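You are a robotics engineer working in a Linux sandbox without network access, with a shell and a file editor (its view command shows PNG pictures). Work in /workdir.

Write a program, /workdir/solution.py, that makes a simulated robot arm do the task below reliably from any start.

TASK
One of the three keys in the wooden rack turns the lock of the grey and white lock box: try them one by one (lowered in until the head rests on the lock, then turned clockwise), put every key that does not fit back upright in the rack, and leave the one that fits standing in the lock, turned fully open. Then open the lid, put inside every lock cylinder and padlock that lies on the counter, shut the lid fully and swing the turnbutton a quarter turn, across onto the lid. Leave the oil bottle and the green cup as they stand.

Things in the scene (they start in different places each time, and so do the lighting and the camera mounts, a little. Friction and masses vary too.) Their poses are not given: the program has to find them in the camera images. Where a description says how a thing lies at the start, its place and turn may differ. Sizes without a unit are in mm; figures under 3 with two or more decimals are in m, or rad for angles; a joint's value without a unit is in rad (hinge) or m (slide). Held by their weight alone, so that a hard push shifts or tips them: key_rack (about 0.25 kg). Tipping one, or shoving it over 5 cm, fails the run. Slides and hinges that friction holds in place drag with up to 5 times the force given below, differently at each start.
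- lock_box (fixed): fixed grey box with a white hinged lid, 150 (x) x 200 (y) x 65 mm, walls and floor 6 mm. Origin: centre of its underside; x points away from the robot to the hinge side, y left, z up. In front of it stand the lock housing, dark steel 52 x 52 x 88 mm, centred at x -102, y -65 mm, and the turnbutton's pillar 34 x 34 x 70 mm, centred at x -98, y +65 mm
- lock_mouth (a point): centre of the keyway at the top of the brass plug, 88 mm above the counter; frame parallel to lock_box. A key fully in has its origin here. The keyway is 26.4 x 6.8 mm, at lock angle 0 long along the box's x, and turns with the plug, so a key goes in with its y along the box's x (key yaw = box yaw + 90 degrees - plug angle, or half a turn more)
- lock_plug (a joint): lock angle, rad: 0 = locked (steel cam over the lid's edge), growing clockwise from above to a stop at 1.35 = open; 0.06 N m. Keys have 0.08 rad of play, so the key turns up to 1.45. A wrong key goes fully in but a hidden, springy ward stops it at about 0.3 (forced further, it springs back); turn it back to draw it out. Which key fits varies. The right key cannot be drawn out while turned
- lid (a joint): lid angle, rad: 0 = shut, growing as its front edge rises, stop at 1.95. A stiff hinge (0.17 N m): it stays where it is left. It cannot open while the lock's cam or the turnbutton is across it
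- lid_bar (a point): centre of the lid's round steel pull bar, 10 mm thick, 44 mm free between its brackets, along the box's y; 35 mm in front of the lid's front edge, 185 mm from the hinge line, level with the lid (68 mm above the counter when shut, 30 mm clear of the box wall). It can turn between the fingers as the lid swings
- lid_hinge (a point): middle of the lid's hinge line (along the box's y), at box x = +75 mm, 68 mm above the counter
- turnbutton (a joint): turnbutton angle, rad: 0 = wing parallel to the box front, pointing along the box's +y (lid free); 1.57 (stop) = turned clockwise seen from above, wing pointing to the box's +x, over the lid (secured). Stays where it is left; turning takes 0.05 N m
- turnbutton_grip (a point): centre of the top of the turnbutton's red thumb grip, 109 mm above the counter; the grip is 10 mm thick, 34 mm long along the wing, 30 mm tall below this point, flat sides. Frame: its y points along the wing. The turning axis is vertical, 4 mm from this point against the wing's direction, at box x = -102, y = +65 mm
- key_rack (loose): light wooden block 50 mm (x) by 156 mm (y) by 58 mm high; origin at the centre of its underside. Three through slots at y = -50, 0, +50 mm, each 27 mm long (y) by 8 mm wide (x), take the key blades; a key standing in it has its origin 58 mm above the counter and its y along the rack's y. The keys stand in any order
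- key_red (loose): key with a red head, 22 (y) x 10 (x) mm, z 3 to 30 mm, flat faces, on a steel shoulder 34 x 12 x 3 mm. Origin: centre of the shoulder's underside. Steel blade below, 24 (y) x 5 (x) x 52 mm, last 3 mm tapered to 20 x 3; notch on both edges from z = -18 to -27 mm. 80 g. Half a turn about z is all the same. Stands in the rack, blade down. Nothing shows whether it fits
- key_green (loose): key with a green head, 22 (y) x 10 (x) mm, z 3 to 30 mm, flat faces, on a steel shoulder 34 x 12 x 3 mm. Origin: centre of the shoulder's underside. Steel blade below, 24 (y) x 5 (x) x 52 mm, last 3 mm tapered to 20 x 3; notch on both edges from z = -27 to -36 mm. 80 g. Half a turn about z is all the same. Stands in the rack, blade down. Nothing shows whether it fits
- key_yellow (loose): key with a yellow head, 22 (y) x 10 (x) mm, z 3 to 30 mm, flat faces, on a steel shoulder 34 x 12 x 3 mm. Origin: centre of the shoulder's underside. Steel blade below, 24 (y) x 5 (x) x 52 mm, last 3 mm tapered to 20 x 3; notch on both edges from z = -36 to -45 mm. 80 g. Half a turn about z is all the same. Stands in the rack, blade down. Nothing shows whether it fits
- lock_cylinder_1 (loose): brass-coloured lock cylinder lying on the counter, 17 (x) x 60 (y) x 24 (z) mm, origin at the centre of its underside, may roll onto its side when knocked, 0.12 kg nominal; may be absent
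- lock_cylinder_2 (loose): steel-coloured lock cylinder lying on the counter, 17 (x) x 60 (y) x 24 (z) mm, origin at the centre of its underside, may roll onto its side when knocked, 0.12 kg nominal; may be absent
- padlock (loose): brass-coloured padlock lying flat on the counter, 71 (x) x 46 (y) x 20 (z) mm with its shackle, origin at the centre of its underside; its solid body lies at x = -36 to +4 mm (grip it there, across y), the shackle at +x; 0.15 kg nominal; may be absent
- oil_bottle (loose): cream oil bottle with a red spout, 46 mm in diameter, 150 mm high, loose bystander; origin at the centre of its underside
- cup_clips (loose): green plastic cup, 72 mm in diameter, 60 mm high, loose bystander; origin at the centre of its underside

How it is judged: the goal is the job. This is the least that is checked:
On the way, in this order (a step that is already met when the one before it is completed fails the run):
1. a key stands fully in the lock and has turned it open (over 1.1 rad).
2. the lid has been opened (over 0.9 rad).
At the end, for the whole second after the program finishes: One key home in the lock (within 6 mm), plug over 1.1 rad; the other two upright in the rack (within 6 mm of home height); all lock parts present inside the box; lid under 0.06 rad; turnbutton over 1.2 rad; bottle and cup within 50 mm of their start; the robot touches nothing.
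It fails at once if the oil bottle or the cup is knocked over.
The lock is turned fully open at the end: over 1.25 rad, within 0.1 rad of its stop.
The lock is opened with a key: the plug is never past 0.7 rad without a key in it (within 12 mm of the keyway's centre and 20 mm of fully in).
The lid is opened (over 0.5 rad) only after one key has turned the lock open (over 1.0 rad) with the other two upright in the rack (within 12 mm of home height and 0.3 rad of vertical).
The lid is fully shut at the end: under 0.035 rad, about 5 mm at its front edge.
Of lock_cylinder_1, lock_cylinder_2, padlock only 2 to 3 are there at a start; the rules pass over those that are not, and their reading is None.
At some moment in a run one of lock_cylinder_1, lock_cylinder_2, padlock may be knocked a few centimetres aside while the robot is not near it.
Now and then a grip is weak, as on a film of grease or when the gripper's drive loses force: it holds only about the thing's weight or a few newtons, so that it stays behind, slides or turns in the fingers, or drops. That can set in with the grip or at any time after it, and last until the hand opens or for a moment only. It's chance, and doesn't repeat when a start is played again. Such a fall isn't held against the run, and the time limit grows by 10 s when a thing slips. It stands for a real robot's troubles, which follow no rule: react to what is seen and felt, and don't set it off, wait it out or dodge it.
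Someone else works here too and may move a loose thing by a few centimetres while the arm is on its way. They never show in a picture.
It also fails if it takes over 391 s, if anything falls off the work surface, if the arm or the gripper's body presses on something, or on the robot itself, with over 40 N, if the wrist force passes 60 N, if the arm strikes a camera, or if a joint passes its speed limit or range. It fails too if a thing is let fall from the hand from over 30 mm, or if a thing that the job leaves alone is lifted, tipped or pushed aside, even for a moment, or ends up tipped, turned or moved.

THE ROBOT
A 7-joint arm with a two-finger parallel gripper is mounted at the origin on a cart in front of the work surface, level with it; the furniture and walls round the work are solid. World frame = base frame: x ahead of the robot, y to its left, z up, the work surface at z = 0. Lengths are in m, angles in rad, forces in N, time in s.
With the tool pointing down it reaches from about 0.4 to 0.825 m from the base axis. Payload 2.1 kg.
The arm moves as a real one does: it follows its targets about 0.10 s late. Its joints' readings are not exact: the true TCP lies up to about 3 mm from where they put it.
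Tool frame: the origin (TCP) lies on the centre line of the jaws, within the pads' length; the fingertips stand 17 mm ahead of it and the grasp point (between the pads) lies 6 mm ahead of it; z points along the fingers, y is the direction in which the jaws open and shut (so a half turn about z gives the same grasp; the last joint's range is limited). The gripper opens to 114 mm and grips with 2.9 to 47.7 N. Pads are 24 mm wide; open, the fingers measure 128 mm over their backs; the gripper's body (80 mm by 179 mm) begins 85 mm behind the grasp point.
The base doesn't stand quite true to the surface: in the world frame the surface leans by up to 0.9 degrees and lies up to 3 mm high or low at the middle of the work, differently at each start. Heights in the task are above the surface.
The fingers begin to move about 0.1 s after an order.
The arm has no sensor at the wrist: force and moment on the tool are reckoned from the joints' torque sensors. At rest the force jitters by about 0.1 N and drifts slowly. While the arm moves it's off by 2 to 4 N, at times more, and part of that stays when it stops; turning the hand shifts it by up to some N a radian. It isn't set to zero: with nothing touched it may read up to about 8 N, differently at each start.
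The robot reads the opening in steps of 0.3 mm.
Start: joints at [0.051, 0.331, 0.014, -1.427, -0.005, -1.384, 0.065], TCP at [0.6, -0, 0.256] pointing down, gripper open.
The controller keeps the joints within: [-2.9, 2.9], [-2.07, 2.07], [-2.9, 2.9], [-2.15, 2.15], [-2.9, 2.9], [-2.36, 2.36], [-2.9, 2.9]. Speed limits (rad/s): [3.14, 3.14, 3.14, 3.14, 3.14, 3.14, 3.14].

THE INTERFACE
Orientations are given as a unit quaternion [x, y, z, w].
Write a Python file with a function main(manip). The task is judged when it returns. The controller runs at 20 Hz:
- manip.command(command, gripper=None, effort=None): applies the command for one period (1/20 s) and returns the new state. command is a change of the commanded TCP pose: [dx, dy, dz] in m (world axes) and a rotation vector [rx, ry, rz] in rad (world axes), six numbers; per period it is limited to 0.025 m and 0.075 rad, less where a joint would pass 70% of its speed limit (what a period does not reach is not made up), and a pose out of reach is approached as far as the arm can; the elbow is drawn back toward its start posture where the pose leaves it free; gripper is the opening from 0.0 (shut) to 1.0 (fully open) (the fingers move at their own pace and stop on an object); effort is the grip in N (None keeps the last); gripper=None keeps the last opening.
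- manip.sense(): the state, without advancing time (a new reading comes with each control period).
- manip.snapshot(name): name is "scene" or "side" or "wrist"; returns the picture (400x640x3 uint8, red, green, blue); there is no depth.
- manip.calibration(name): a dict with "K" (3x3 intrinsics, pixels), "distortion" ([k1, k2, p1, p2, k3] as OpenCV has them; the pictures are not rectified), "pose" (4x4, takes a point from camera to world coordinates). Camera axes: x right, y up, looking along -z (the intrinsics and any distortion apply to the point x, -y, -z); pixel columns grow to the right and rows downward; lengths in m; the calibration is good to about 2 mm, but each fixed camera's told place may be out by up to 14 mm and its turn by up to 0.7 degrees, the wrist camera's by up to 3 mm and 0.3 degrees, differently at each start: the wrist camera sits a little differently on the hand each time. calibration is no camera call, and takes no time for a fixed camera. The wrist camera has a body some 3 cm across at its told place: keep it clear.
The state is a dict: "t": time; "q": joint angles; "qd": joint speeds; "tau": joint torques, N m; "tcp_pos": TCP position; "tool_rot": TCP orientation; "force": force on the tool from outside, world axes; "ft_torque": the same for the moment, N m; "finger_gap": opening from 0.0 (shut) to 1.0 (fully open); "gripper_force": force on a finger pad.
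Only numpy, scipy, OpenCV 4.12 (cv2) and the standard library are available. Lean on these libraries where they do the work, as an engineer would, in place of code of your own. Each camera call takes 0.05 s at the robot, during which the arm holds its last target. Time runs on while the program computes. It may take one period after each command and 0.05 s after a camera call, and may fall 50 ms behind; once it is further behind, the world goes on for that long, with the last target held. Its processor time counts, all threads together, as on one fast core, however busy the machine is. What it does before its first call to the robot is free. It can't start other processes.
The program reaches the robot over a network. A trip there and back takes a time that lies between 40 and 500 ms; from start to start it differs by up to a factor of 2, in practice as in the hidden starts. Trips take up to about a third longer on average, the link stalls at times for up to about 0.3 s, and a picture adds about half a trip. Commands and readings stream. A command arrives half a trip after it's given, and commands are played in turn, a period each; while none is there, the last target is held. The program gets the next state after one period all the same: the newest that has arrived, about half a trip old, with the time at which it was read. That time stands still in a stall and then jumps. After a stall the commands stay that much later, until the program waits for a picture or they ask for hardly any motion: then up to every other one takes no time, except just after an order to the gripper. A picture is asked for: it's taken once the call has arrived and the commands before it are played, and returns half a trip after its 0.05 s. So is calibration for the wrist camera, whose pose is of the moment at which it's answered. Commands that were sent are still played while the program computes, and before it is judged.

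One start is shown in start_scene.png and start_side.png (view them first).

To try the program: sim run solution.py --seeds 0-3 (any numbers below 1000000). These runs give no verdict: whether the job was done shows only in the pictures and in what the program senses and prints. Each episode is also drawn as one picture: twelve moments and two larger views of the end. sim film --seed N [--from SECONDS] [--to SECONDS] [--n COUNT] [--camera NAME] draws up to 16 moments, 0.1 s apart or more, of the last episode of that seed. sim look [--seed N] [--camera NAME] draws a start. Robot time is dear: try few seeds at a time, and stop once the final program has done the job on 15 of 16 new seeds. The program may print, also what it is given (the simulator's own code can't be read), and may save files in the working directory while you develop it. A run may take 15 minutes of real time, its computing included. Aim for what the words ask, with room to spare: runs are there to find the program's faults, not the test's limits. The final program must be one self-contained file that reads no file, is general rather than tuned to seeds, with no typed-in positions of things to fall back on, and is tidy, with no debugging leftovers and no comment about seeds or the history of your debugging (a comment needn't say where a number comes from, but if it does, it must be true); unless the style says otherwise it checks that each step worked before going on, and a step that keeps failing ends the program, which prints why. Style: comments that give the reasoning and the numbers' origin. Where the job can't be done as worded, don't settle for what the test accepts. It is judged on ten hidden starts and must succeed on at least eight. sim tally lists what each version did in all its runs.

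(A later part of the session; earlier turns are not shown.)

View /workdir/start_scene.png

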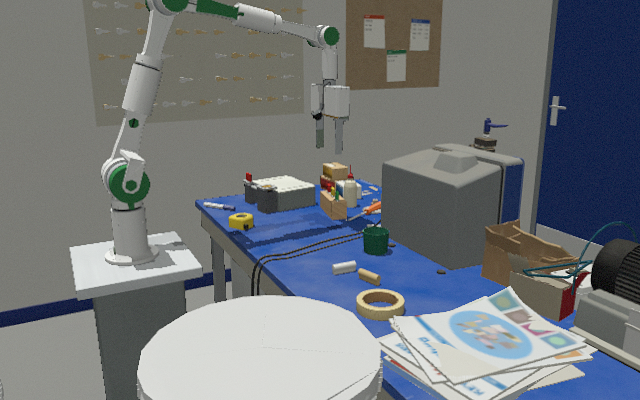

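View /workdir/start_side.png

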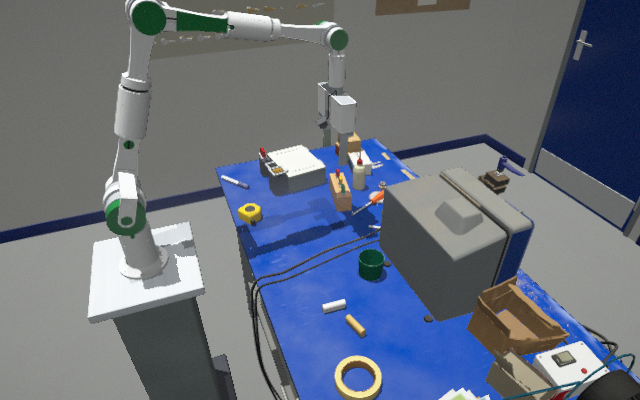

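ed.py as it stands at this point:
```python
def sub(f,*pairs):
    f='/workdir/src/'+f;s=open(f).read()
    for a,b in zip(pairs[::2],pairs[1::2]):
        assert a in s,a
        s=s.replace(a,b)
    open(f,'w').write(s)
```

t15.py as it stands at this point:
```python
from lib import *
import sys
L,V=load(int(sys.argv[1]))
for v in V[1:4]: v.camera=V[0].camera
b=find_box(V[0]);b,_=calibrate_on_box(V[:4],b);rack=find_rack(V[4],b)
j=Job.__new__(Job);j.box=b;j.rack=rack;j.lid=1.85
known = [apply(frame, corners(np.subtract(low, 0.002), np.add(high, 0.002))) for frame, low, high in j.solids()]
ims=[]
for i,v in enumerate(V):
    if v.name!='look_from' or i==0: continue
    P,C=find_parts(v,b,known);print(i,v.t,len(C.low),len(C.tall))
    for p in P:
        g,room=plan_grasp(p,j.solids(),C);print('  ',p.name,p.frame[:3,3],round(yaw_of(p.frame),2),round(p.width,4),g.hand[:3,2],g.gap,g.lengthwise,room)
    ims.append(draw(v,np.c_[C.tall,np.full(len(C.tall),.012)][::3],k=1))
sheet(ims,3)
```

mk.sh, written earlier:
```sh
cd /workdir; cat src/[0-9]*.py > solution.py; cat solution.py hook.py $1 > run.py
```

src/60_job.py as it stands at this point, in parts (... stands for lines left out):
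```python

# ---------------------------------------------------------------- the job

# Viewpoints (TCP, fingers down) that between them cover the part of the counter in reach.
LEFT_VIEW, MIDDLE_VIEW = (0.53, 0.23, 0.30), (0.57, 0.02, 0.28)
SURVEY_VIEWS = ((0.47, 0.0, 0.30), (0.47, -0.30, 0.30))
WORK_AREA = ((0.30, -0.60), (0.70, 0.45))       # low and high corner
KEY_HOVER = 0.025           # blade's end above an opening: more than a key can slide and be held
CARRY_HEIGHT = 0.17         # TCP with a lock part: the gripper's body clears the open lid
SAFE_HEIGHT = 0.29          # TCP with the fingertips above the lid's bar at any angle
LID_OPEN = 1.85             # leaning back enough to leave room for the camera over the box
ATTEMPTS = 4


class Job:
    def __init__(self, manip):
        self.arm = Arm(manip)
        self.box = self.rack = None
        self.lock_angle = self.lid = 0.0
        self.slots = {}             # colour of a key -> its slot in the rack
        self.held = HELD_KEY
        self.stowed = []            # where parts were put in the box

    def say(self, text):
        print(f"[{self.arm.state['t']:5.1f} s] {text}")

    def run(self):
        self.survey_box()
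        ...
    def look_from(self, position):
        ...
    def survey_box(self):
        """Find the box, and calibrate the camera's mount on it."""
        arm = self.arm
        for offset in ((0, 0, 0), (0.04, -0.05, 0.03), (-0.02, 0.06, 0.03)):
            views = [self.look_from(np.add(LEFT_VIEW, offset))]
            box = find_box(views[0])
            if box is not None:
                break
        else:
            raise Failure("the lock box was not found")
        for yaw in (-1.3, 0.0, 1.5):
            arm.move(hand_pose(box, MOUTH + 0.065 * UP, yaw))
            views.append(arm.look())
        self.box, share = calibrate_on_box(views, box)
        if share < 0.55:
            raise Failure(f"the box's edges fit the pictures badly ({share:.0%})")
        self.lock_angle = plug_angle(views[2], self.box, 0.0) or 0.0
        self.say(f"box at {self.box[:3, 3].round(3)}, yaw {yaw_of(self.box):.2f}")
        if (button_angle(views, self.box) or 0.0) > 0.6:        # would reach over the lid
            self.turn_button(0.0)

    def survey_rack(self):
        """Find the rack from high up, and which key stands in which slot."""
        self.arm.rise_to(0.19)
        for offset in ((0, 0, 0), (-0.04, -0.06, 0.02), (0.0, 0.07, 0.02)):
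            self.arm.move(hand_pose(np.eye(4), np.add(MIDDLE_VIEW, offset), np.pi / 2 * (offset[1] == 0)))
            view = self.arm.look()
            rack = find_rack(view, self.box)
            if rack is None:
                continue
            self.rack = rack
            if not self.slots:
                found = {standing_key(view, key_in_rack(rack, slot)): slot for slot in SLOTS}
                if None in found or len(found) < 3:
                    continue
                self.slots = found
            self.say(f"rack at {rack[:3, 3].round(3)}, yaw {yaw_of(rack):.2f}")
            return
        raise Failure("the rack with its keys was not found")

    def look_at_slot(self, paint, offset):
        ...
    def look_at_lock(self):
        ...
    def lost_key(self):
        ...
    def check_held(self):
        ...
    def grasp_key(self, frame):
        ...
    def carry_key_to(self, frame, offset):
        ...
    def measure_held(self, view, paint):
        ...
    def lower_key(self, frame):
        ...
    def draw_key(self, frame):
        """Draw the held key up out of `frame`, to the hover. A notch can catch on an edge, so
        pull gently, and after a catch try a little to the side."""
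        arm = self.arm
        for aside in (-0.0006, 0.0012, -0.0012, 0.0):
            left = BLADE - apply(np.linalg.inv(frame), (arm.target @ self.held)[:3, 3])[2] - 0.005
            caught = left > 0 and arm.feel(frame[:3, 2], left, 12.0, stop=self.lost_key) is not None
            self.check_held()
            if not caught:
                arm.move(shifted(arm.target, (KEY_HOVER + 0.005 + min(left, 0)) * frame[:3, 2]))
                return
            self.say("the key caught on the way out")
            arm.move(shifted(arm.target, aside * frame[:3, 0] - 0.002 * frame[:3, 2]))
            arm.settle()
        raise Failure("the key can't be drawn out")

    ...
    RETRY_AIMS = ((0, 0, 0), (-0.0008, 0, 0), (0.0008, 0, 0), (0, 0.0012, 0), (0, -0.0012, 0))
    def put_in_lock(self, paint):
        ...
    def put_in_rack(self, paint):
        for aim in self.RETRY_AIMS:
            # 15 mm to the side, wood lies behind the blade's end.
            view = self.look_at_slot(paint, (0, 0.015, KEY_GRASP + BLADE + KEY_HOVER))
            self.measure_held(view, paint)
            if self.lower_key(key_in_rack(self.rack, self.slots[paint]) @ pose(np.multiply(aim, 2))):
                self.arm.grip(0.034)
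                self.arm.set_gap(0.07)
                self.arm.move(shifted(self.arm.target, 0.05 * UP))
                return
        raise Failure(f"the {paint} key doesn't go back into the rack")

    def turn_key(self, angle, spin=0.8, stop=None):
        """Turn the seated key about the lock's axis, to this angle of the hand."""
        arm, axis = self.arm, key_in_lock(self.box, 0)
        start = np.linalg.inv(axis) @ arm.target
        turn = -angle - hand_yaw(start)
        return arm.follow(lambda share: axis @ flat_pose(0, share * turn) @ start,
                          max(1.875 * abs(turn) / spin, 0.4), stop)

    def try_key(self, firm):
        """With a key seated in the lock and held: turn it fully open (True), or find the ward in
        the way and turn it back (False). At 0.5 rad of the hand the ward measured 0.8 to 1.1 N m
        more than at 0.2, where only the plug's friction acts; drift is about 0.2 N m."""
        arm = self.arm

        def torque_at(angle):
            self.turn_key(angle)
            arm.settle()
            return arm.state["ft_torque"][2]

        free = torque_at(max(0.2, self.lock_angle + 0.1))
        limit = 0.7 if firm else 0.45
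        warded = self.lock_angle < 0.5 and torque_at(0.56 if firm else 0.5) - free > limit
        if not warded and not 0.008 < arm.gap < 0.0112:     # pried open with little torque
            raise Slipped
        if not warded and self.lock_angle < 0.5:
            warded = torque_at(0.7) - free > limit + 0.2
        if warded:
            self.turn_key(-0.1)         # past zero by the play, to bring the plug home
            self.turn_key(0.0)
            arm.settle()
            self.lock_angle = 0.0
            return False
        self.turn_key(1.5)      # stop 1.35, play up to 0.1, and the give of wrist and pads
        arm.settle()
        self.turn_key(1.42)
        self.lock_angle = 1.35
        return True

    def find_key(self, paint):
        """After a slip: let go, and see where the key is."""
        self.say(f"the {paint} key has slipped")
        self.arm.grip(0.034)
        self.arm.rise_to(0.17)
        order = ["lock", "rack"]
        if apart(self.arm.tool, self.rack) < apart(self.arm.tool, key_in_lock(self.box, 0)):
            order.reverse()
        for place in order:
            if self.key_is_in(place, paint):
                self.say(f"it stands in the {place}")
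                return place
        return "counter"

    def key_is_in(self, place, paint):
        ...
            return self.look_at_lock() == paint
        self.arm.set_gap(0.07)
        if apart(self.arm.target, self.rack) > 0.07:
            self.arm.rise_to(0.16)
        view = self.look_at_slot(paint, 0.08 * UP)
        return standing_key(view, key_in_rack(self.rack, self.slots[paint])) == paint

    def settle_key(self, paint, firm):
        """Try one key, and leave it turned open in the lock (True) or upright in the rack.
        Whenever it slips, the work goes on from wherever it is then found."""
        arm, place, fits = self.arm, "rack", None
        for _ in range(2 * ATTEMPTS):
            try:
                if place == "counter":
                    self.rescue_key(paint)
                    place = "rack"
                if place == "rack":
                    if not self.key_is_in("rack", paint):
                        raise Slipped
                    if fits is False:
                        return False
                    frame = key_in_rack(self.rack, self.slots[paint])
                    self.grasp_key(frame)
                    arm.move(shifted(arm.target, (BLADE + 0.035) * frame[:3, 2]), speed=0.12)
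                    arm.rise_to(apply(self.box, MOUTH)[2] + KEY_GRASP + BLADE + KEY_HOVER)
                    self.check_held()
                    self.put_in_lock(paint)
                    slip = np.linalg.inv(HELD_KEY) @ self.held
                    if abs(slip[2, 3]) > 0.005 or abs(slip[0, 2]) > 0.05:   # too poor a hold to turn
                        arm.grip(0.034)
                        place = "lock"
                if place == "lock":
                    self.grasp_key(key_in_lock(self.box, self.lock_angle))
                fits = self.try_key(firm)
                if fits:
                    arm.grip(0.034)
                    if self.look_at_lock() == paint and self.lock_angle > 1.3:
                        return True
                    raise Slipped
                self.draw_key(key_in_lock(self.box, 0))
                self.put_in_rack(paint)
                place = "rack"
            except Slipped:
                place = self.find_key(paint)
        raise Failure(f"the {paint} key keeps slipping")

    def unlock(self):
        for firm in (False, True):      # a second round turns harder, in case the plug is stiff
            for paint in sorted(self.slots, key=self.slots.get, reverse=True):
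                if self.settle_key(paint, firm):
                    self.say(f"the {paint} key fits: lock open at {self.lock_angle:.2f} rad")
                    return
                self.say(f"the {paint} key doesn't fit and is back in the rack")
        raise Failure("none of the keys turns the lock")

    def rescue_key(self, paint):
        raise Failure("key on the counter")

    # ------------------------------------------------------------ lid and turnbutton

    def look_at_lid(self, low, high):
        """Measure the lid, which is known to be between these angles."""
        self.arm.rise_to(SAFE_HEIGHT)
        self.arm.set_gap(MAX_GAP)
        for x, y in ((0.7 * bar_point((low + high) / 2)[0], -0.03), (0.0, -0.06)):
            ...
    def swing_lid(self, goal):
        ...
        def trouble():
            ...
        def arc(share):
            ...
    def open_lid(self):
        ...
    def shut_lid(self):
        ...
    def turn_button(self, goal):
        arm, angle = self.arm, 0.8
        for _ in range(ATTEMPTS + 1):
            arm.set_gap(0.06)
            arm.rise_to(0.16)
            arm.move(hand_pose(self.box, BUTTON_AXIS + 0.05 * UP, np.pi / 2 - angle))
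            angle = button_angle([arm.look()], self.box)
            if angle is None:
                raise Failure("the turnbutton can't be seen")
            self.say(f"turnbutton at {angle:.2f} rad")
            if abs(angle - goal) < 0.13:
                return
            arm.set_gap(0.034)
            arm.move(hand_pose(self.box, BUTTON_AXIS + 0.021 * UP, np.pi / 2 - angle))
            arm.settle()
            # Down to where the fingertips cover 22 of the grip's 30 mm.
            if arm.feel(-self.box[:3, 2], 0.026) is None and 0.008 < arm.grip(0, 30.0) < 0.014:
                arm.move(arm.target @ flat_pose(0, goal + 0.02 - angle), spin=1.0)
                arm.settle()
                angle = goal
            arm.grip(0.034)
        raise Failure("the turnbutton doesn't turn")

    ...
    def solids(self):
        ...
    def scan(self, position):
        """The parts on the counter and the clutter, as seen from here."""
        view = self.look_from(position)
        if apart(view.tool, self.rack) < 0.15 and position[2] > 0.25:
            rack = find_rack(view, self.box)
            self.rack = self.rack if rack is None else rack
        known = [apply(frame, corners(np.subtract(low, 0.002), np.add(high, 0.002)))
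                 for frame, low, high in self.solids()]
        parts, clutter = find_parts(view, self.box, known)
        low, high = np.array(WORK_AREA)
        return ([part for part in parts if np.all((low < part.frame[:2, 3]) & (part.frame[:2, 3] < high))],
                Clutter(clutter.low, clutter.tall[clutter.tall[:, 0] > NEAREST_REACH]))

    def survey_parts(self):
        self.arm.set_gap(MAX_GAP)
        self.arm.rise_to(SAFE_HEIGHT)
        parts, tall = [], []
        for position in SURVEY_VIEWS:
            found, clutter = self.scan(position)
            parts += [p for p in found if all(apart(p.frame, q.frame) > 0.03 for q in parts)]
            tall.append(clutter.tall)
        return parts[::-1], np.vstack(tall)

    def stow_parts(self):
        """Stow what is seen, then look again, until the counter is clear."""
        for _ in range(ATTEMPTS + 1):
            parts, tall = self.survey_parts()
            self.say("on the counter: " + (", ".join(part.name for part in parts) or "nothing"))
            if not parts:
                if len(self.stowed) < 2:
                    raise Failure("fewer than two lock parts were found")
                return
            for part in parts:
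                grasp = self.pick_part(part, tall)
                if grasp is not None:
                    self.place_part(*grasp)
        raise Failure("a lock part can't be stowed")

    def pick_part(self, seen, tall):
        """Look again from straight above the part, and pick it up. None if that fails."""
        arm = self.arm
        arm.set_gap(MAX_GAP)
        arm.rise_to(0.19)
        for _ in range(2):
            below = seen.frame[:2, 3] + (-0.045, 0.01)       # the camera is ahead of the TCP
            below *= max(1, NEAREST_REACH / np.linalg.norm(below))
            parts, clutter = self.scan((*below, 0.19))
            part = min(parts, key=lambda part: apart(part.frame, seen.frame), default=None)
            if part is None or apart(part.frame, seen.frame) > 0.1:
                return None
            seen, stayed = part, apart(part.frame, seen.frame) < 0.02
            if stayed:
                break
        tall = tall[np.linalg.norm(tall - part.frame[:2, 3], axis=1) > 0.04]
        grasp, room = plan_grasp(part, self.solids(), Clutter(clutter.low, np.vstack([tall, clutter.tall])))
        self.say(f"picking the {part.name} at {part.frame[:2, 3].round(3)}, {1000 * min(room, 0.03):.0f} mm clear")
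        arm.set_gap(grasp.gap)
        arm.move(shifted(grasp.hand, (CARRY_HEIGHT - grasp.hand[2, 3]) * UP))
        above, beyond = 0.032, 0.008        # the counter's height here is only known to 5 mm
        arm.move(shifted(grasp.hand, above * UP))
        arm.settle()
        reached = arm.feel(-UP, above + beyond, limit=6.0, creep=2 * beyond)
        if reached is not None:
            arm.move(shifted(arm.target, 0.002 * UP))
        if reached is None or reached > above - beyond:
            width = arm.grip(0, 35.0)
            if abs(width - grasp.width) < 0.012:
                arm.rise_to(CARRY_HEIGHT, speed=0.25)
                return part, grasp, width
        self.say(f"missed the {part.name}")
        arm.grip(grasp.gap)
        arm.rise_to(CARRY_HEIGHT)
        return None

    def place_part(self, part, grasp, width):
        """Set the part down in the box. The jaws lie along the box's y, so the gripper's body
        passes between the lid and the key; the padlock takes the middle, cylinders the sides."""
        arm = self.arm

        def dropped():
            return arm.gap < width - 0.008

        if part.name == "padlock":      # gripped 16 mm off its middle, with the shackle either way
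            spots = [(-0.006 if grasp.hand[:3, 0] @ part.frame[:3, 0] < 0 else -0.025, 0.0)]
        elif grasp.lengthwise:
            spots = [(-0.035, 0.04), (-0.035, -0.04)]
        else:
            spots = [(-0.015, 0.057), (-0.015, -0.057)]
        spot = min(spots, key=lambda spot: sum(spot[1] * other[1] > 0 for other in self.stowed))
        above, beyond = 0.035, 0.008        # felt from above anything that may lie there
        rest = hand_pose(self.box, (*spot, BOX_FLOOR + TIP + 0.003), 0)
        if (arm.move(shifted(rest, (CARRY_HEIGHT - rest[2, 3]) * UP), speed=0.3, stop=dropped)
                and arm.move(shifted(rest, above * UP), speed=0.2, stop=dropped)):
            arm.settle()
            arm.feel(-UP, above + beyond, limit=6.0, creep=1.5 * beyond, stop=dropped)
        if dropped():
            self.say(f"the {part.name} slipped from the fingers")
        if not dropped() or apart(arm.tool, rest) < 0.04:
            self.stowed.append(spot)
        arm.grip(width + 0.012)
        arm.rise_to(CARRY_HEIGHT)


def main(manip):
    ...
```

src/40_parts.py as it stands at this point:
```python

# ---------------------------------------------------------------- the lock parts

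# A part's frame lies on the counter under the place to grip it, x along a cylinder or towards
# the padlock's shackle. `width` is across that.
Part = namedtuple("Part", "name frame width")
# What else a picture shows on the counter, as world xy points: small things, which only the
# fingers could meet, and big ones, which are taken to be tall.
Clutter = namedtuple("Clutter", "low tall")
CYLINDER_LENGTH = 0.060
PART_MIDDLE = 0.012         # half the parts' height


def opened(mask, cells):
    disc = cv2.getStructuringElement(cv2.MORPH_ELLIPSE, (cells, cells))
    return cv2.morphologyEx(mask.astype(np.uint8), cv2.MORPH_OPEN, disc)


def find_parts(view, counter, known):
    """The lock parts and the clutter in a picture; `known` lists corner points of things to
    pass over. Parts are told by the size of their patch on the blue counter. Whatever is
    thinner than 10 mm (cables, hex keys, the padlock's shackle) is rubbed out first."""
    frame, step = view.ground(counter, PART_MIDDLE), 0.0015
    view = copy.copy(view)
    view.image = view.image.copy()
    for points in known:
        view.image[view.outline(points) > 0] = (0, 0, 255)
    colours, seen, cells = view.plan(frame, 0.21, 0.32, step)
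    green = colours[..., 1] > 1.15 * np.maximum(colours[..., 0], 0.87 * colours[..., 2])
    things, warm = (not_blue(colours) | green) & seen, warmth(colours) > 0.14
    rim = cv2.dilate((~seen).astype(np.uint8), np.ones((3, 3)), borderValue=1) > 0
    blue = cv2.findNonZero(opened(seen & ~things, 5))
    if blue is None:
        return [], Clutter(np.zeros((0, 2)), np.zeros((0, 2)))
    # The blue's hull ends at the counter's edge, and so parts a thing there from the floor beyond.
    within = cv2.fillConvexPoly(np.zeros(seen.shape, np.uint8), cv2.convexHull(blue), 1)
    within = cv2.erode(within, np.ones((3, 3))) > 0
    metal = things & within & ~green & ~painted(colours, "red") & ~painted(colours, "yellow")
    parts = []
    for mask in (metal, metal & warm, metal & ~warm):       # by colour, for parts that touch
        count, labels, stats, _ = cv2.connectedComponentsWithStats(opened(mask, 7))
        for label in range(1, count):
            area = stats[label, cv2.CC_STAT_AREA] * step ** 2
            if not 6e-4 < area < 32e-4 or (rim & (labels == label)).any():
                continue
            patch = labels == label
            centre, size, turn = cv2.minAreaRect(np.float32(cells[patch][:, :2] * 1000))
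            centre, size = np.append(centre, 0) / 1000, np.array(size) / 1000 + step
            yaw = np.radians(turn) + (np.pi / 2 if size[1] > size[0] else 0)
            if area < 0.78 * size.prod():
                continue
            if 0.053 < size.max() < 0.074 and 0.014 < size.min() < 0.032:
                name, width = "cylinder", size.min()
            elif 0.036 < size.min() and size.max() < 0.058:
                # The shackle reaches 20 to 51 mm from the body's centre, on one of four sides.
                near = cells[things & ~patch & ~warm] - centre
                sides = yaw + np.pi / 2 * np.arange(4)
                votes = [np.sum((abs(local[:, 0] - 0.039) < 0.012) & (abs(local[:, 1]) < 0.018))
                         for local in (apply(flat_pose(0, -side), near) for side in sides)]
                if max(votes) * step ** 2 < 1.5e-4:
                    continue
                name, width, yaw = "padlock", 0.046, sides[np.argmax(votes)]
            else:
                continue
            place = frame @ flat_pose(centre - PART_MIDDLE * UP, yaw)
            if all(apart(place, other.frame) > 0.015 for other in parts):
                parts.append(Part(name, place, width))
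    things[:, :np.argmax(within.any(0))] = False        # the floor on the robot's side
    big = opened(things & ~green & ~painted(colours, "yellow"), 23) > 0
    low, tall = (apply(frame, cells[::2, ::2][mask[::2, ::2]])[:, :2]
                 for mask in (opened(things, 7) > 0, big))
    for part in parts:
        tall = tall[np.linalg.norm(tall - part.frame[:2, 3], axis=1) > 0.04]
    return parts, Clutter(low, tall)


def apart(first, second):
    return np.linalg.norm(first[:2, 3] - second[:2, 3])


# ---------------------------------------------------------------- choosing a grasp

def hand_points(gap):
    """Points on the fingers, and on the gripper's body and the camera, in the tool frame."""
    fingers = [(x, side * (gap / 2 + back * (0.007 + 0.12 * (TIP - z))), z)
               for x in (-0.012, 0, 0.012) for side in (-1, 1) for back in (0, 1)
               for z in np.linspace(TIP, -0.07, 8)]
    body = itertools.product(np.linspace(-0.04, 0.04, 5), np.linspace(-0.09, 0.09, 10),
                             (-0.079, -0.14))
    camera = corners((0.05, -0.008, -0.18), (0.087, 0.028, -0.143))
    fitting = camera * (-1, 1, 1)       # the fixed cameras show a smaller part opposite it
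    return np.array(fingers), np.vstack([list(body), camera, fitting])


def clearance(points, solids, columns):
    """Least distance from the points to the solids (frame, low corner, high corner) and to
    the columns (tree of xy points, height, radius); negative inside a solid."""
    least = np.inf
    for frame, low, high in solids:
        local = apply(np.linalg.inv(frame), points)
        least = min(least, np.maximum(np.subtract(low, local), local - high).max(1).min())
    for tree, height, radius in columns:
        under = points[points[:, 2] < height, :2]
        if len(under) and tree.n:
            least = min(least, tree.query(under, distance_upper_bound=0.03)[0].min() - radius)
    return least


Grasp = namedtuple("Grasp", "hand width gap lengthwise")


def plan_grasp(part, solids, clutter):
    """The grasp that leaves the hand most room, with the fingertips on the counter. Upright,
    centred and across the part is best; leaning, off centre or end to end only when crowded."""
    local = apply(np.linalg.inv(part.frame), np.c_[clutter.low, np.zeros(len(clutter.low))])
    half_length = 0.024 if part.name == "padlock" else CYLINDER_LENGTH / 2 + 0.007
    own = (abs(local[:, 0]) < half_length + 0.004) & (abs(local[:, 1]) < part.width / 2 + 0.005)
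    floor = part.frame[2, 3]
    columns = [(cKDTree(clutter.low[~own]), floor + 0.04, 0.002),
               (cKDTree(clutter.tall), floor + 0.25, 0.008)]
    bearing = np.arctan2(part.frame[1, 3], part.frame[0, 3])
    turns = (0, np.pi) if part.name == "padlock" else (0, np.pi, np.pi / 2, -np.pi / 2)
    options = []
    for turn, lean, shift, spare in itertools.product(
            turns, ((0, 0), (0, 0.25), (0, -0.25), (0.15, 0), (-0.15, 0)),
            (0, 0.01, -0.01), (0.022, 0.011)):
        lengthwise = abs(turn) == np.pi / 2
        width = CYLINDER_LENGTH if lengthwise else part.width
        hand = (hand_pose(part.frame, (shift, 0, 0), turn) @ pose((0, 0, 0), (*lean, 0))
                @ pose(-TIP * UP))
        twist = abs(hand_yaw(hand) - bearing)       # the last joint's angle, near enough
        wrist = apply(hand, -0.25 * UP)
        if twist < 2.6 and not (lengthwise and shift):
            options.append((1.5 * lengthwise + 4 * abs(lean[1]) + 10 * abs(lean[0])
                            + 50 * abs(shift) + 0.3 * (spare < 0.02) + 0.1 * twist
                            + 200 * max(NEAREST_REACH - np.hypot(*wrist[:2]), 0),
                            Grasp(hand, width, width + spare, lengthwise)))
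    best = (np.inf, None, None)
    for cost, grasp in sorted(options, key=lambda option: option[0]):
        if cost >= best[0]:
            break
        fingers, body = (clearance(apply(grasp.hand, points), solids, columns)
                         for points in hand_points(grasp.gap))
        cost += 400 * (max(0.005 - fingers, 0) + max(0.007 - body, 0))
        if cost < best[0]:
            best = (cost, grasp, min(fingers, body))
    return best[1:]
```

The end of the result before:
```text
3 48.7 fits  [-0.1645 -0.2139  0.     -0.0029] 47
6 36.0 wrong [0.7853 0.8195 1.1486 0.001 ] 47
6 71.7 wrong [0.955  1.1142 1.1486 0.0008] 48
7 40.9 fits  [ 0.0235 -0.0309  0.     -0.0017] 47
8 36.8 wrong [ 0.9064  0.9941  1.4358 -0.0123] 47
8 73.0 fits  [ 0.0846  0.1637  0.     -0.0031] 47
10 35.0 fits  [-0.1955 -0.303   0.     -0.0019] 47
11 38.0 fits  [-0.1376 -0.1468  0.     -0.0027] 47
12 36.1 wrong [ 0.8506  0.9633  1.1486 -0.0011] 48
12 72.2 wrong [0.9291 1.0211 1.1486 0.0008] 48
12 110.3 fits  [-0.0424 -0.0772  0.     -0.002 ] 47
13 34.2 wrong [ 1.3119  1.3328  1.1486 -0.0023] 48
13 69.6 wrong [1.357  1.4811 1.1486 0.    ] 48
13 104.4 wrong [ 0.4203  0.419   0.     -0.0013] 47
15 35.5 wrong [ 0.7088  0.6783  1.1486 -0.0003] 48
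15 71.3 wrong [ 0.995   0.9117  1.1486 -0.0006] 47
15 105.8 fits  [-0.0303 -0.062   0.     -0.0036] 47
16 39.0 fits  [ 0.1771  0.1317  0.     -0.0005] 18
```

```bash
cd /workdir; python3 - <<'E'
from ed import sub
s=open('src/60_job.py').read()
a=s.index('    def try_key');b=s.index('    def find_key')
s=s[:a]+'''    def try_key(self):
        """With a key seated in the lock and held: turn it fully open (True), or find the ward in
        the way and turn it back (False). With the hand at 0.5 rad, the ward twists the head
        hard enough to pry the jaws apart (1.1 mm or more, measured), which the plug's friction
        never does. That is a cleaner sign than the wrist's torque, which drifts by 0.4 N m."""
        arm, closed = self.arm, self.arm.gap
        if self.lock_angle < 0.5:
            self.turn_key(0.5)
            arm.settle()
            if arm.gap - closed > 0.0007:
                weak = arm.state["gripper_force"] < 0.8 * MAX_GRIP      # then it proves nothing
                self.turn_key(-0.1)         # past zero by the play, to bring the plug home
                self.turn_key(0.0)
                arm.settle()
                self.lock_angle = 0.0
                if weak:
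                    raise Slipped
                return False
        # To the stop at 1.35, plus the key's play and a little for the give of wrist and pads.
        turned = self.turn_key(1.5, stop=lambda: not 0.006 < arm.gap < closed + 0.003)
        self.lock_angle = min(-hand_yaw(np.linalg.inv(self.box) @ arm.target), 1.35)
        if not turned:
            arm.move(arm.tool)
            raise Slipped
        arm.settle()
        self.turn_key(1.42)
        return True

'''+s[b:]
a=s.index('    def rescue_key');b=s.index('    # ------------------------------------------------------------ lid and')
s=s[:a]+'''    # ------------------------------------------------------------ a fallen key

    def find_fallen_key(self, paint):
        """The frame of a key that has fallen, from two close pictures of each patch of its
        colour, starting where the hand now is."""
        arm = self.arm
        arm.set_gap(MAX_GAP)
        arm.rise_to(0.19)
        for position in ((*arm.target[:2, 3], 0.28), MIDDLE_VIEW, LEFT_VIEW, *SURVEY_VIEWS):
            view = self.look_from(position)
            for guess in head_patches(view, self.box, paint, 0.03):
                if not in_work_area(guess):
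                    continue
                views = [self.look_from(within_reach(guess + (-0.02, side, 0), 0.19))
                         for side in (-0.025, 0.045)]
                key = fallen_key(views, self.box, paint, guess)
                if key is not None:
                    return key
        raise Failure(f"the {paint} key has fallen and can't be found")

    def rescue_key(self, paint):
        """Stand a fallen key in the lock, where it can be grasped from above again. Picked up
        with the hand leaning one way, it hangs upright when the hand leans the other way."""
        arm = self.arm
        for _ in range(ATTEMPTS):
            key = self.find_fallen_key(paint)
            self.say(f"it lies at {key[:3, 3].round(3)}")
            arm.rise_to(SAFE_HEIGHT)
            clutter = self.survey_parts()[1]
            hand = leaning_grasp(key, self.box, self.solids(), clutter)
            if hand is not None:
                break
            self.lay_key_out(key, clutter)
        else:
            raise Failure(f"the {paint} key can't be picked up where it lies")
        arm.set_gap(0.04)
        arm.move(shifted(hand, (0.19 - hand[2, 3]) * UP))
        arm.move(shifted(hand, 0.015 * UP))
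        arm.settle()
        reached = arm.feel(-UP, 0.025, limit=6.0, creep=0.02)
        if reached is None or reached < 0.005:
            raise Slipped
        lifted = arm.target[2, 3] - arm.tool[2, 3] + 0.001      # off the counter, just touched
        self.held = np.linalg.inv(shifted(hand, 0.001 * UP)) @ key
        arm.move(shifted(arm.target, (0.001 - min(lifted - 0.001, 0)) * UP))
        if not 0.018 < arm.grip(0, MAX_GRIP) < 0.026:
            raise Slipped
        arm.rise_to(0.21, speed=0.2)
        lock = max((key_in_lock(self.box, self.lock_angle) @ flat_pose(KEYWAY_AIM, turn)
                    for turn in (0, np.pi)),
                   key=lambda frame: hand_yaw(frame @ np.linalg.inv(self.held)))
        self.carry_key_to(lock, (BLADE + 2 * KEY_HOVER) * UP)
        for aside in (0, 0.0025, -0.0025, 0.005, -0.005):       # the hold is less well known
            if self.lower_key(lock @ pose((0, aside, 0))):
                arm.grip(0.04)
                arm.move(arm.target @ pose(-0.06 * UP))
                arm.rise_to(0.19)
                return
        raise Failure(f"the {paint} key, picked up again, doesn't go into the lock")

    def lay_key_out(self, key, clutter):
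        """Move a key that is hemmed in or propped up to a free place, and lay it flat there."""
        arm, head = self.arm, apply(key, 0.02 * UP)
        spot = free_spot(self.box, self.solids(), clutter, head)
        if spot is None:
            raise Failure("there is no free place to lay the key")
        heading = np.arctan2(key[1, 2], key[0, 2])
        yaw = nearest_turn(heading, np.arctan2(head[1], head[0]))
        hand = hand_pose(np.eye(4), head + (TIP - 0.005) * UP, yaw)
        arm.set_gap(0.034)
        arm.move(shifted(hand, (0.19 - hand[2, 3]) * UP))
        arm.move(shifted(hand, 0.02 * UP))
        arm.settle()
        if arm.feel(-UP, 0.02, limit=6.0, creep=0.008) is not None:
            arm.move(shifted(arm.target, 0.001 * UP))
        if arm.grip(0, MAX_GRIP) > 0.008:
            arm.rise_to(0.19, speed=0.2)
            turn = np.arctan2(spot[1, 2], spot[0, 2]) - heading
            hand = hand_pose(np.eye(4), apply(spot, 0.02 * UP) + (TIP - 0.005) * UP,
                             nearest_turn(yaw + turn, 0, 2 * np.pi))
            arm.move(shifted(hand, (0.19 - hand[2, 3]) * UP))
            arm.move(shifted(hand, 0.065 * UP))
            arm.grip(0, 6.0)        # lightly, so that a hanging blade swings level as it lands
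            arm.feel(-UP, 0.07, limit=6.0, creep=0.012)
        arm.grip(0.04)
        arm.rise_to(0.19)

'''+s[b:]
open('src/60_job.py','w').write(s)
sub('60_job.py','def settle_key(self, paint, firm):','def settle_key(self, paint):','self.try_key(firm)','self.try_key()','self.settle_key(paint, firm)','self.settle_key(paint)',
"for firm in (False, True):      # a second round turns harder, in case the plug is stiff","for _ in range(2):      # a second round, in case the right key was misjudged",
'''                    self.rescue_key(paint)
                    place = "rack"
''','''                    self.rescue_key(paint)
                    if not self.key_is_in("lock", paint):
                        raise Slipped
                    place = "lock"
''',
'''            # 15 mm to the side, wood lies behind the blade's end.
            view = self.look_at_slot(paint, (0, 0.015,''','''            # 15 mm to the side, wood lies behind the blade's end; 12 mm back, the fingers leave
            # one end of the rack in view.
            view = self.look_at_slot(paint, (-0.012, 0.015,''',
'''        low, high = np.array(WORK_AREA)
        return ([part for part in parts if np.all((low < part.frame[:2, 3]) & (part.frame[:2, 3] < high))],
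                Clutter(clutter.low, clutter.tall[clutter.tall[:, 0] > NEAREST_REACH]))''','''        return [part for part in parts if in_work_area(part.frame[:3, 3])], clutter''',
'''        parts, tall = [], []
''','''        parts, clutters = [], []
''','''            tall.append(clutter.tall)
        return parts[::-1], np.vstack(tall)''','''            clutters.append(clutter)
        return parts[::-1], Clutter(*map(np.vstack, zip(*clutters)))''',
'''            parts, tall = self.survey_parts()
''','''            parts, clutter = self.survey_parts()
            parts = [p for p in parts if sum(apart(p.frame, f) < 0.02 for f in mistaken) < 2]
''','''        for _ in range(ATTEMPTS + 1):
            parts, clutter''','''        mistaken = []       # places where a close look showed no part after all
        for _ in range(ATTEMPTS + 1):
            parts, clutter''',
'''            for part in parts:
                grasp = self.pick_part(part, tall)
                if grasp is not None:
                    self.place_part(*grasp)
''','''            for seen in parts:
                part, near = self.look_at_part(seen)
                if part is None:
                    mistaken.append(seen.frame)
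                    continue
                grasp, room = plan_grasp(part, self.solids(),
                                         near._replace(tall=np.vstack([near.tall, clutter.tall])))
                self.say(f"picking the {part.name} at {part.frame[:2, 3].round(3)}")
                if room > -0.003 and self.pick_part(grasp):
                    self.place_part(part, grasp)
                else:
                    self.say(f"missed the {part.name}")
''',
'    def place_part(self, part, grasp, width):','    def place_part(self, part, grasp):',
'''        arm = self.arm

        def dropped():
            return arm.gap < width - 0.008
''','''        arm, width = self.arm, self.arm.gap

        def dropped():
            return arm.gap < width - 0.009
''',
'WORK_AREA = ((0.30, -0.60), (0.70, 0.45))       # low and high corner\n','',
'''ATTEMPTS = 4
''','''ATTEMPTS = 4


def in_work_area(point):
    return 0.28 < point[0] < 0.72 and -0.60 < point[1] < 0.45


def within_reach(point, height):
    """A TCP position at this height over the point, or just beyond it if it is too near."""
    return (*point[:2] * max(1, NEAREST_REACH / np.linalg.norm(point[:2])), height)
''',
'''        for offset in ((0, 0, 0), (-0.04, -0.06, 0.02), (0.0, 0.07, 0.02)):
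            self.arm.move(hand_pose(np.eye(4), np.add(MIDDLE_VIEW, offset), np.pi / 2 * (offset[1] == 0)))
''','''        for offset, yaw in (((0, -0.04, 0), np.pi / 2), ((-0.04, -0.06, 0.02), 0), ((0, 0.07, 0.02), 0)):
            self.arm.move(hand_pose(np.eye(4), np.add(MIDDLE_VIEW, offset), yaw))
''')
s=open('src/60_job.py').read()
a=s.index('    def pick_part');b=s.index('    def place_part')
s=s[:a]+'''    def look_at_part(self, seen):
        """Look again from straight above a part, as it may have been moved. Returns the part,
        or None, and the clutter round it."""
        self.arm.set_gap(MAX_GAP)
        self.arm.rise_to(0.19)
        for _ in range(3):      # the camera is ahead of the TCP
            parts, clutter = self.scan(within_reach(seen.frame[:3, 3] + (-0.045, 0.01, 0), 0.19))
            part = min((p for p in parts if p.name == seen.name and apart(p.frame, seen.frame) < 0.08),
                       key=lambda p: apart(p.frame, seen.frame), default=None)
            if part is None or apart(part.frame, seen.frame) < 0.02:
                break
            seen = part
        return part, clutter

    def pick_part(self, grasp):
        """Feel for the counter with the fingertips either side of the part, then grip and lift."""
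        arm = self.arm
        arm.set_gap(grasp.gap)
        arm.move(shifted(grasp.hand, (CARRY_HEIGHT - grasp.hand[2, 3]) * UP))
        # The counter's height here is known to about 7 mm; a part's top is 17 mm up or more.
        above, early, late = 0.034, 0.011, 0.006
        arm.move(shifted(grasp.hand, above * UP))
        arm.settle()
        reached = arm.feel(-UP, above + late, limit=6.0, creep=0.015)
        if reached is not None:
            arm.move(shifted(arm.target, 0.002 * UP))
        if reached is None or reached > above - early:
            if abs(arm.grip(0, MAX_GRIP) - grasp.width) < 0.012:
                arm.rise_to(CARRY_HEIGHT, speed=0.25)
                if arm.gap > grasp.width - 0.012:
                    return True
        arm.grip(grasp.gap)
        arm.rise_to(CARRY_HEIGHT)
        return False

'''+s[b:]
open('src/60_job.py','w').write(s)

sub('40_parts.py','''as world xy points: small things, which only the
# fingers could meet, and big ones, which are taken to be tall.
Clutter = namedtuple("Clutter", "low tall")''','''as world xy points: thin things such as cables,
# small things, which only the fingers could meet, and big ones, which are taken to be tall.
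Clutter = namedtuple("Clutter", "thin low tall")''',
'Clutter(np.zeros((0, 2)), np.zeros((0, 2)))','Clutter(*np.zeros((3, 0, 2)))',
'''            if area < 0.78 * size.prod():
                continue
''','''            around = (cv2.dilate(patch.astype(np.uint8), np.ones((7, 7))) > 0) & ~patch
            if area < 0.78 * size.prod() or (things & within)[around].mean() > 0.5:
                continue        # ragged, or only a piece of something larger
''','elif 0.036 < size.min() and size.max() < 0.058:','elif 0.036 < size.min() and size.max() < 0.056:',
'''    low, tall = (apply(frame, cells[::2, ::2][mask[::2, ::2]])[:, :2]
                 for mask in (opened(things, 7) > 0, big))
    for part in parts:
        tall = tall[np.linalg.norm(tall - part.frame[:2, 3], axis=1) > 0.04]
    return parts, Clutter(low, tall)''','''    thin, low, tall = (apply(frame, cells[::2, ::2][mask[::2, ::2]])[:, :2]
                       for mask in (opened(things, 3) > 0, opened(things, 7) > 0, big))
    for part in parts:
        tall = tall[np.linalg.norm(tall - part.frame[:2, 3], axis=1) > 0.04]
    return parts, Clutter(thin, low, tall[tall[:, 0] > NEAREST_REACH])     # nearer is the floor''',
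'''    things[:, :np.argmax(within.any(0))] = False        # the floor on the robot's side
''','',
'''    floor = part.frame[2, 3]
    columns = [(cKDTree(clutter.low[~own]), floor + 0.04, 0.002),
               (cKDTree(clutter.tall), floor + 0.25, 0.008)]
''','''    far = np.linalg.norm(clutter.tall - part.frame[:2, 3], axis=1) > 0.04
    columns = clutter_columns(clutter.low[~own], clutter.tall[far], 0.04)
''',
'''def clearance(''','''def clutter_columns(low, tall, height):
    """Clutter as upright columns, small things of this height and big ones up past the hand."""
    return [(cKDTree(low), height, 0.002), (cKDTree(tall), 0.25, 0.008)]


def clearance(''')
E
cat > src/45_fallen.py <<'E'

# ---------------------------------------------------------------- a fallen key

HEAD_MIDDLE = 0.0165 * UP
LYING_TILT = 0.07           # on its 12 mm shoulder and the end of its 5 mm blade: 3.5 in 49
PICK_LEAN = 0.75            # about half of the quarter turn that stands a lying key up
FLAT_KEY_EDGES = join(
    [line((side * 0.012, 0, -0.002), (side * 0.012, 0, 0.003 - BLADE), (-side, 0, 0), PALE, 0.003)
     for side in (-1, 1)]
    + [line((side * 0.013, 0, 0), (side * 0.017, 0, 0), (0, 0, 1), PALE) for side in (-1, 1)]
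    + [line((-0.01, 0, -BLADE), (0.01, 0, -BLADE), (0, 0, 1), PALE, 0.002)])


def lying_frame(head, heading, tilt):
    """Frame of a key with its head's middle here, `heading` from blade to head, and its blade
    dipping by `tilt`."""
    return (flat_pose(head, heading + np.pi / 2) @ pose(0, (np.pi / 2 - tilt, 0, 0))
            @ pose(-HEAD_MIDDLE))


def head_patches(view, box, paint, height):
    """World points, at this height, of the patches that could be this key's head."""
    frame, step = view.ground(box, height), 0.001
    colours, seen, cells = view.plan(frame, 0.2, 0.3, step)
    button = view.outline(apply(box, corners(BUTTON_AXIS - (0.008, 0.016, 0.032),
                                             BUTTON_AXIS + (0.014, 0.024, 0.002))))
    pixels = view.project(apply(frame, cells)).astype(np.float32)
    mask = painted(colours, paint) & seen & (cv2.remap(button, pixels, None, cv2.INTER_NEAREST) == 0)
    _, _, stats, middles = cv2.connectedComponentsWithStats(opened(mask, 5))
    return [apply(frame, cells[0, 0] + (*middle * step, 0))
            for (*_, width, length, area), middle in zip(stats[1:], middles[1:])
            if 150 < area < 1100 and max(width, length) < 50]


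def fallen_key(views, box, paint, guess):
    """The frame of a key lying near `guess`, or None: its head by triangulation, then the way
    in which the blade's outline leads off from there."""
    normal, right = np.zeros((3, 3)), np.zeros(3)
    for view in views:
        point = min(head_patches(view, box, paint, 0.03), default=None,
                    key=lambda point: np.linalg.norm(point - guess))
        if point is None or np.linalg.norm(point - guess) > 0.05:
            return None
        ray = point - view.eye()[:3, 3]
        across = np.eye(3) - np.outer(ray, ray) / (ray @ ray)
        normal, right = normal + across, right + across @ point
    head = np.linalg.solve(normal, right) - 0.003 * UP      # its upper side is what shows
    height = apply(np.linalg.inv(box), head)[2]
    if not -0.008 < height < 0.105:
        return None
    options = list(itertools.product(np.arange(0, 2 * np.pi, 0.05), np.arange(-0.93, 1.1, 0.2)))
    poses = np.array([lying_frame(head, *option) for option in options])
    score = sum(abs(edge_contrast(view, FLAT_KEY_EDGES, poses, 2.5)).mean(1) for view in views)
    score[apply(np.linalg.inv(box), poses[:, :3, 3] - BLADE * poses[:, :3, 2])[:, 2] < -0.01] = 0
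    if score.max() < 0.3 * len(views):
        return None
    heading, tilt = options[np.argmax(score)]
    if height < 0.014 and abs(tilt - LYING_TILT) < 0.45:       # flat on the counter?
        flat = on_counter(box, head, heading)
        lying = lying_frame(0.007 * UP, 0, LYING_TILT)
        x, share = fit_edges(
            views, lambda x, _: moved(FLAT_KEY_EDGES, flat @ flat_pose((*x[:2], 0), x[2]) @ lying),
            [0.002, 0.002, 0.1], (6, 3, 2))
        if share > 0.45:
            return flat @ flat_pose((*x[:2], 0), x[2]) @ lying
    return lying_frame(head, heading, tilt)


def leaning_hand(key, box, flip):
    """The hand on a lying key's head, across its width and leaning away from the blade, with
    the lower corner of each 24 mm wide fingertip on the counter near the head's top."""
    frame = on_counter(box, apply(key, 0.022 * UP), np.arctan2(key[1, 2], key[0, 2]))
    return (frame @ pose(0, (0, PICK_LEAN, 0)) @ pose((-0.012, 0, TIP))
            @ hand_pose(np.eye(4), 0, np.pi * flip))


def leaning_grasp(key, box, solids, clutter):
    """The leaning hand's pose if the key lies flat with room for it, else None. The hand has to
    lean across the arm: towards the base or away from it, the wrist runs out of range."""
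    tip, head = apply(np.linalg.inv(box) @ key, [-BLADE * UP, HEAD_MIDDLE])
    bearing = np.arctan2(key[1, 3], key[0, 3])
    if abs(head[2] - 0.007) > 0.002 or abs(tip[2] - 0.002) > 0.002 or abs(
            key[:2, 2] @ (np.cos(bearing), np.sin(bearing))) > 0.5:
        return None
    local = apply(np.linalg.inv(key), np.c_[clutter.low, np.full(len(clutter.low), key[2, 3])])
    own = (abs(local[:, 0]) < 0.023) & (-BLADE - 0.006 < local[:, 2]) & (local[:, 2] < 0.037)
    columns = clutter_columns(clutter.low[~own], clutter.tall, 0.07)     # the cup's height
    for flip in (1, 0):     # best with the camera on the upper side
        hand = leaning_hand(key, box, flip)
        if (abs(hand_yaw(hand) - bearing) < 2.2
                and NEAREST_REACH < np.hypot(*apply(hand, -0.25 * UP)[:2]) < 0.65
                and clearance(apply(hand, np.vstack(hand_points(0.04))), solids, columns) > 0.006):
            return hand
    return None


def free_spot(box, solids, clutter, near):
    """The frame of a key laid flat on bare counter, as close to `near` as can be, where the
    leaning hand has room for it."""
    things = cKDTree(clutter.thin)
    places = itertools.product(np.arange(0.42, 0.57, 0.03), np.arange(-0.42, 0.1, 0.03))
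    for x, y in sorted(places, key=lambda place: np.linalg.norm(place - near[:2])):
        for side in (-1, 1):
            key = (on_counter(box, (x, y, 0), np.arctan2(y, x) + side * np.pi / 2)
                   @ lying_frame(0.007 * UP, 0, LYING_TILT))
            axis = apply(key, np.linspace(-BLADE, 0.03, 6)[:, None] * UP)
            if (things.query(axis[:, :2])[0].min() > 0.03 and clearance(axis, solids, []) > 0.05
                    and all(leaning_grasp(key @ pose((shift, 0, 0)), box, solids, clutter) is not None
                            for shift in (-0.008, 0.008))):
                return key
    return None

E
cat > exp3.py <<'E'
# fault injection: let the first carried key go at a random moment
import random as _r
_send2=Arm.send; _F=dict(n=0,done=False,delay=_r.SystemRandom().randint(*DELAY))
def _s2(self,change=(0,)*6,**k):
    if not _F['done'] and .008<self.gap<.012 and self.state['gripper_force']>5:
        _F['n']+=1
        if _F['n']==_F['delay']: k=dict(gripper=.016/MAX_GAP);print('INJECT',self.state['t'],self.tool[:3,3])
    if _F['n']>=_F['delay'] and not _F['done']:
        _F['m']=_F.get('m',0)+1
        if _F['m']==9: k=dict(gripper=0.);_F['done']=True
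    _send2(self,change,**k)
Arm.send=_s2
def _run(self):
    self.survey_box();self.survey_rack();p=sorted(self.slots,key=self.slots.get)[-1];self.say(str(self.settle_key(p)))
Job.run=_run
E
python3 t15.py 16 | grep -B1 -E 'padlock|cyl' | head -40; echo 'DELAY=(32,62)' > e.py; cat exp3.py >> e.py; sh mk.sh e.py; sim run run.py --seeds 10-12
```

```text
9 64.9833 2625 0
   padlock [0.3942 0.0103 0.0014] -0.24 0.046 [-0.0101 -0.0062 -0.9999] 0.068 False 0.04918901865414316
10 68.3 2396 155
   cylinder [ 0.5096 -0.356   0.0025] 2.72 0.0184 [-0.0101 -0.0062 -0.9999] 0.04039334678649902 False 0.14117573084201468
11 70.4583 1104 64
   cylinder [ 0.4897 -0.3664  0.0027] 2.72 0.0186 [-0.0101 -0.0062 -0.9999] 0.04055781555175782 False 0.154534485362311
12 72.075 937 0
   cylinder [ 0.4901 -0.3663  0.0027] 2.72 0.0186 [-0.0101 -0.0062 -0.9999] 0.04055781555175782 False 0.15438162693616192
13 92.4083 3154 0
   padlock [0.3953 0.0113 0.0014] -0.24 0.046 [-0.0101 -0.0062 -0.9999] 0.068 False 0.027436463970430133
14 94.4167 1906 0
   padlock [0.3937 0.0106 0.0014] -0.23 0.046 [-0.0101 -0.0062 -0.9999] 0.068 False 0.048502569856560124
seed 10: ran (60.87 s, 0.27 s of it while the program computed)
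  peaks (forces smoothed over 0.04 s; joint_speed as a share of its limit): {'wrist_N': 14.94, 'joint_speed': 0.48}; upsets: ['lock_cylinder_2 knocked at 23.9 s']
  printed:
    [ 13.2 s] box at [0.551 0.305 0.001], yaw -0.13
    [ 16.5 s] rack at [ 0.56   0.064 -0.   ], yaw 0.13
    INJECT 23.8583 [0.556  0.1146 0.1661]
    [ 24.7 s] the yellow key has slipped
    [ 27.0 s] it stands in the rack
    [ 33.3 s] the yellow key has slipped
    [ 35.7 s] it stands in the rack
            feel lower_key 51.1 dist 67.0 56.8
    [ 59.5 s] True
    log 18
seed 11: stopped at 50.07 s: the force at the wrist passed 60 N (50.07 s, 0.47 s of it while the program computed)
  peaks (forces smoothed over 0.04 s; joint_speed as a share of its limit): {'wrist_N': 60.5, 'joint_speed': 0.57}; upsets: ['padlock knocked at 25.7 s']
  printed:
    [ 13.6 s] box at [ 0.586  0.267 -0.006], yaw -0.18
    [ 17.1 s] rack at [ 0.526  0.021 -0.004], yaw -0.19
    INJECT 24.8833 [0.5362 0.0715 0.1802]
    [ 25.7 s] the yellow key has slipped
    [ 40.5 s] it lies at [0.482 0.012 0.01 ]
    log 17
seed 12: ran (71.61 s, 0.28 s of it while the program computed)
  peaks (forces smoothed over 0.04 s; joint_speed as a share of its limit): {'wrist_N': 21.73, 'joint_speed': 0.49}; upsets: ['lock_cylinder_1 knocked at 16.7 s']
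  printed:
    [ 13.2 s] box at [0.599 0.23  0.001], yaw -0.12
    [ 16.5 s] rack at [ 0.623 -0.054  0.003], yaw 0.04
    INJECT 23.8333 [ 0.6197 -0.0032  0.1688]
    [ 24.7 s] the yellow key has slipped
    [ 27.2 s] it stands in the rack
            feel lower_key 40.3 dist 67.0 35.1
    [ 40.3 s] the key stopped short
            feel draw_key 41.0 dist 23.3 2.3
    [ 41.0 s] the key caught on the way out
            feel lower_key 50.9 dist 67.0 62.1
    [ 62.0 s] the yellow key has moved in the fingers: its end by [ 1.3 -0.  -4.9] mm
            feel lower_key 67.5 dist 67.0 62.5
    [ 70.2 s] False
    log 19
seed 10 drawn, picture: /workdir/pics/film_24_10.png
seed 11 drawn, picture: /workdir/pics/film_24_11.png
seed 12 drawn, picture: /workdir/pics/film_24_12.png
3 run
```

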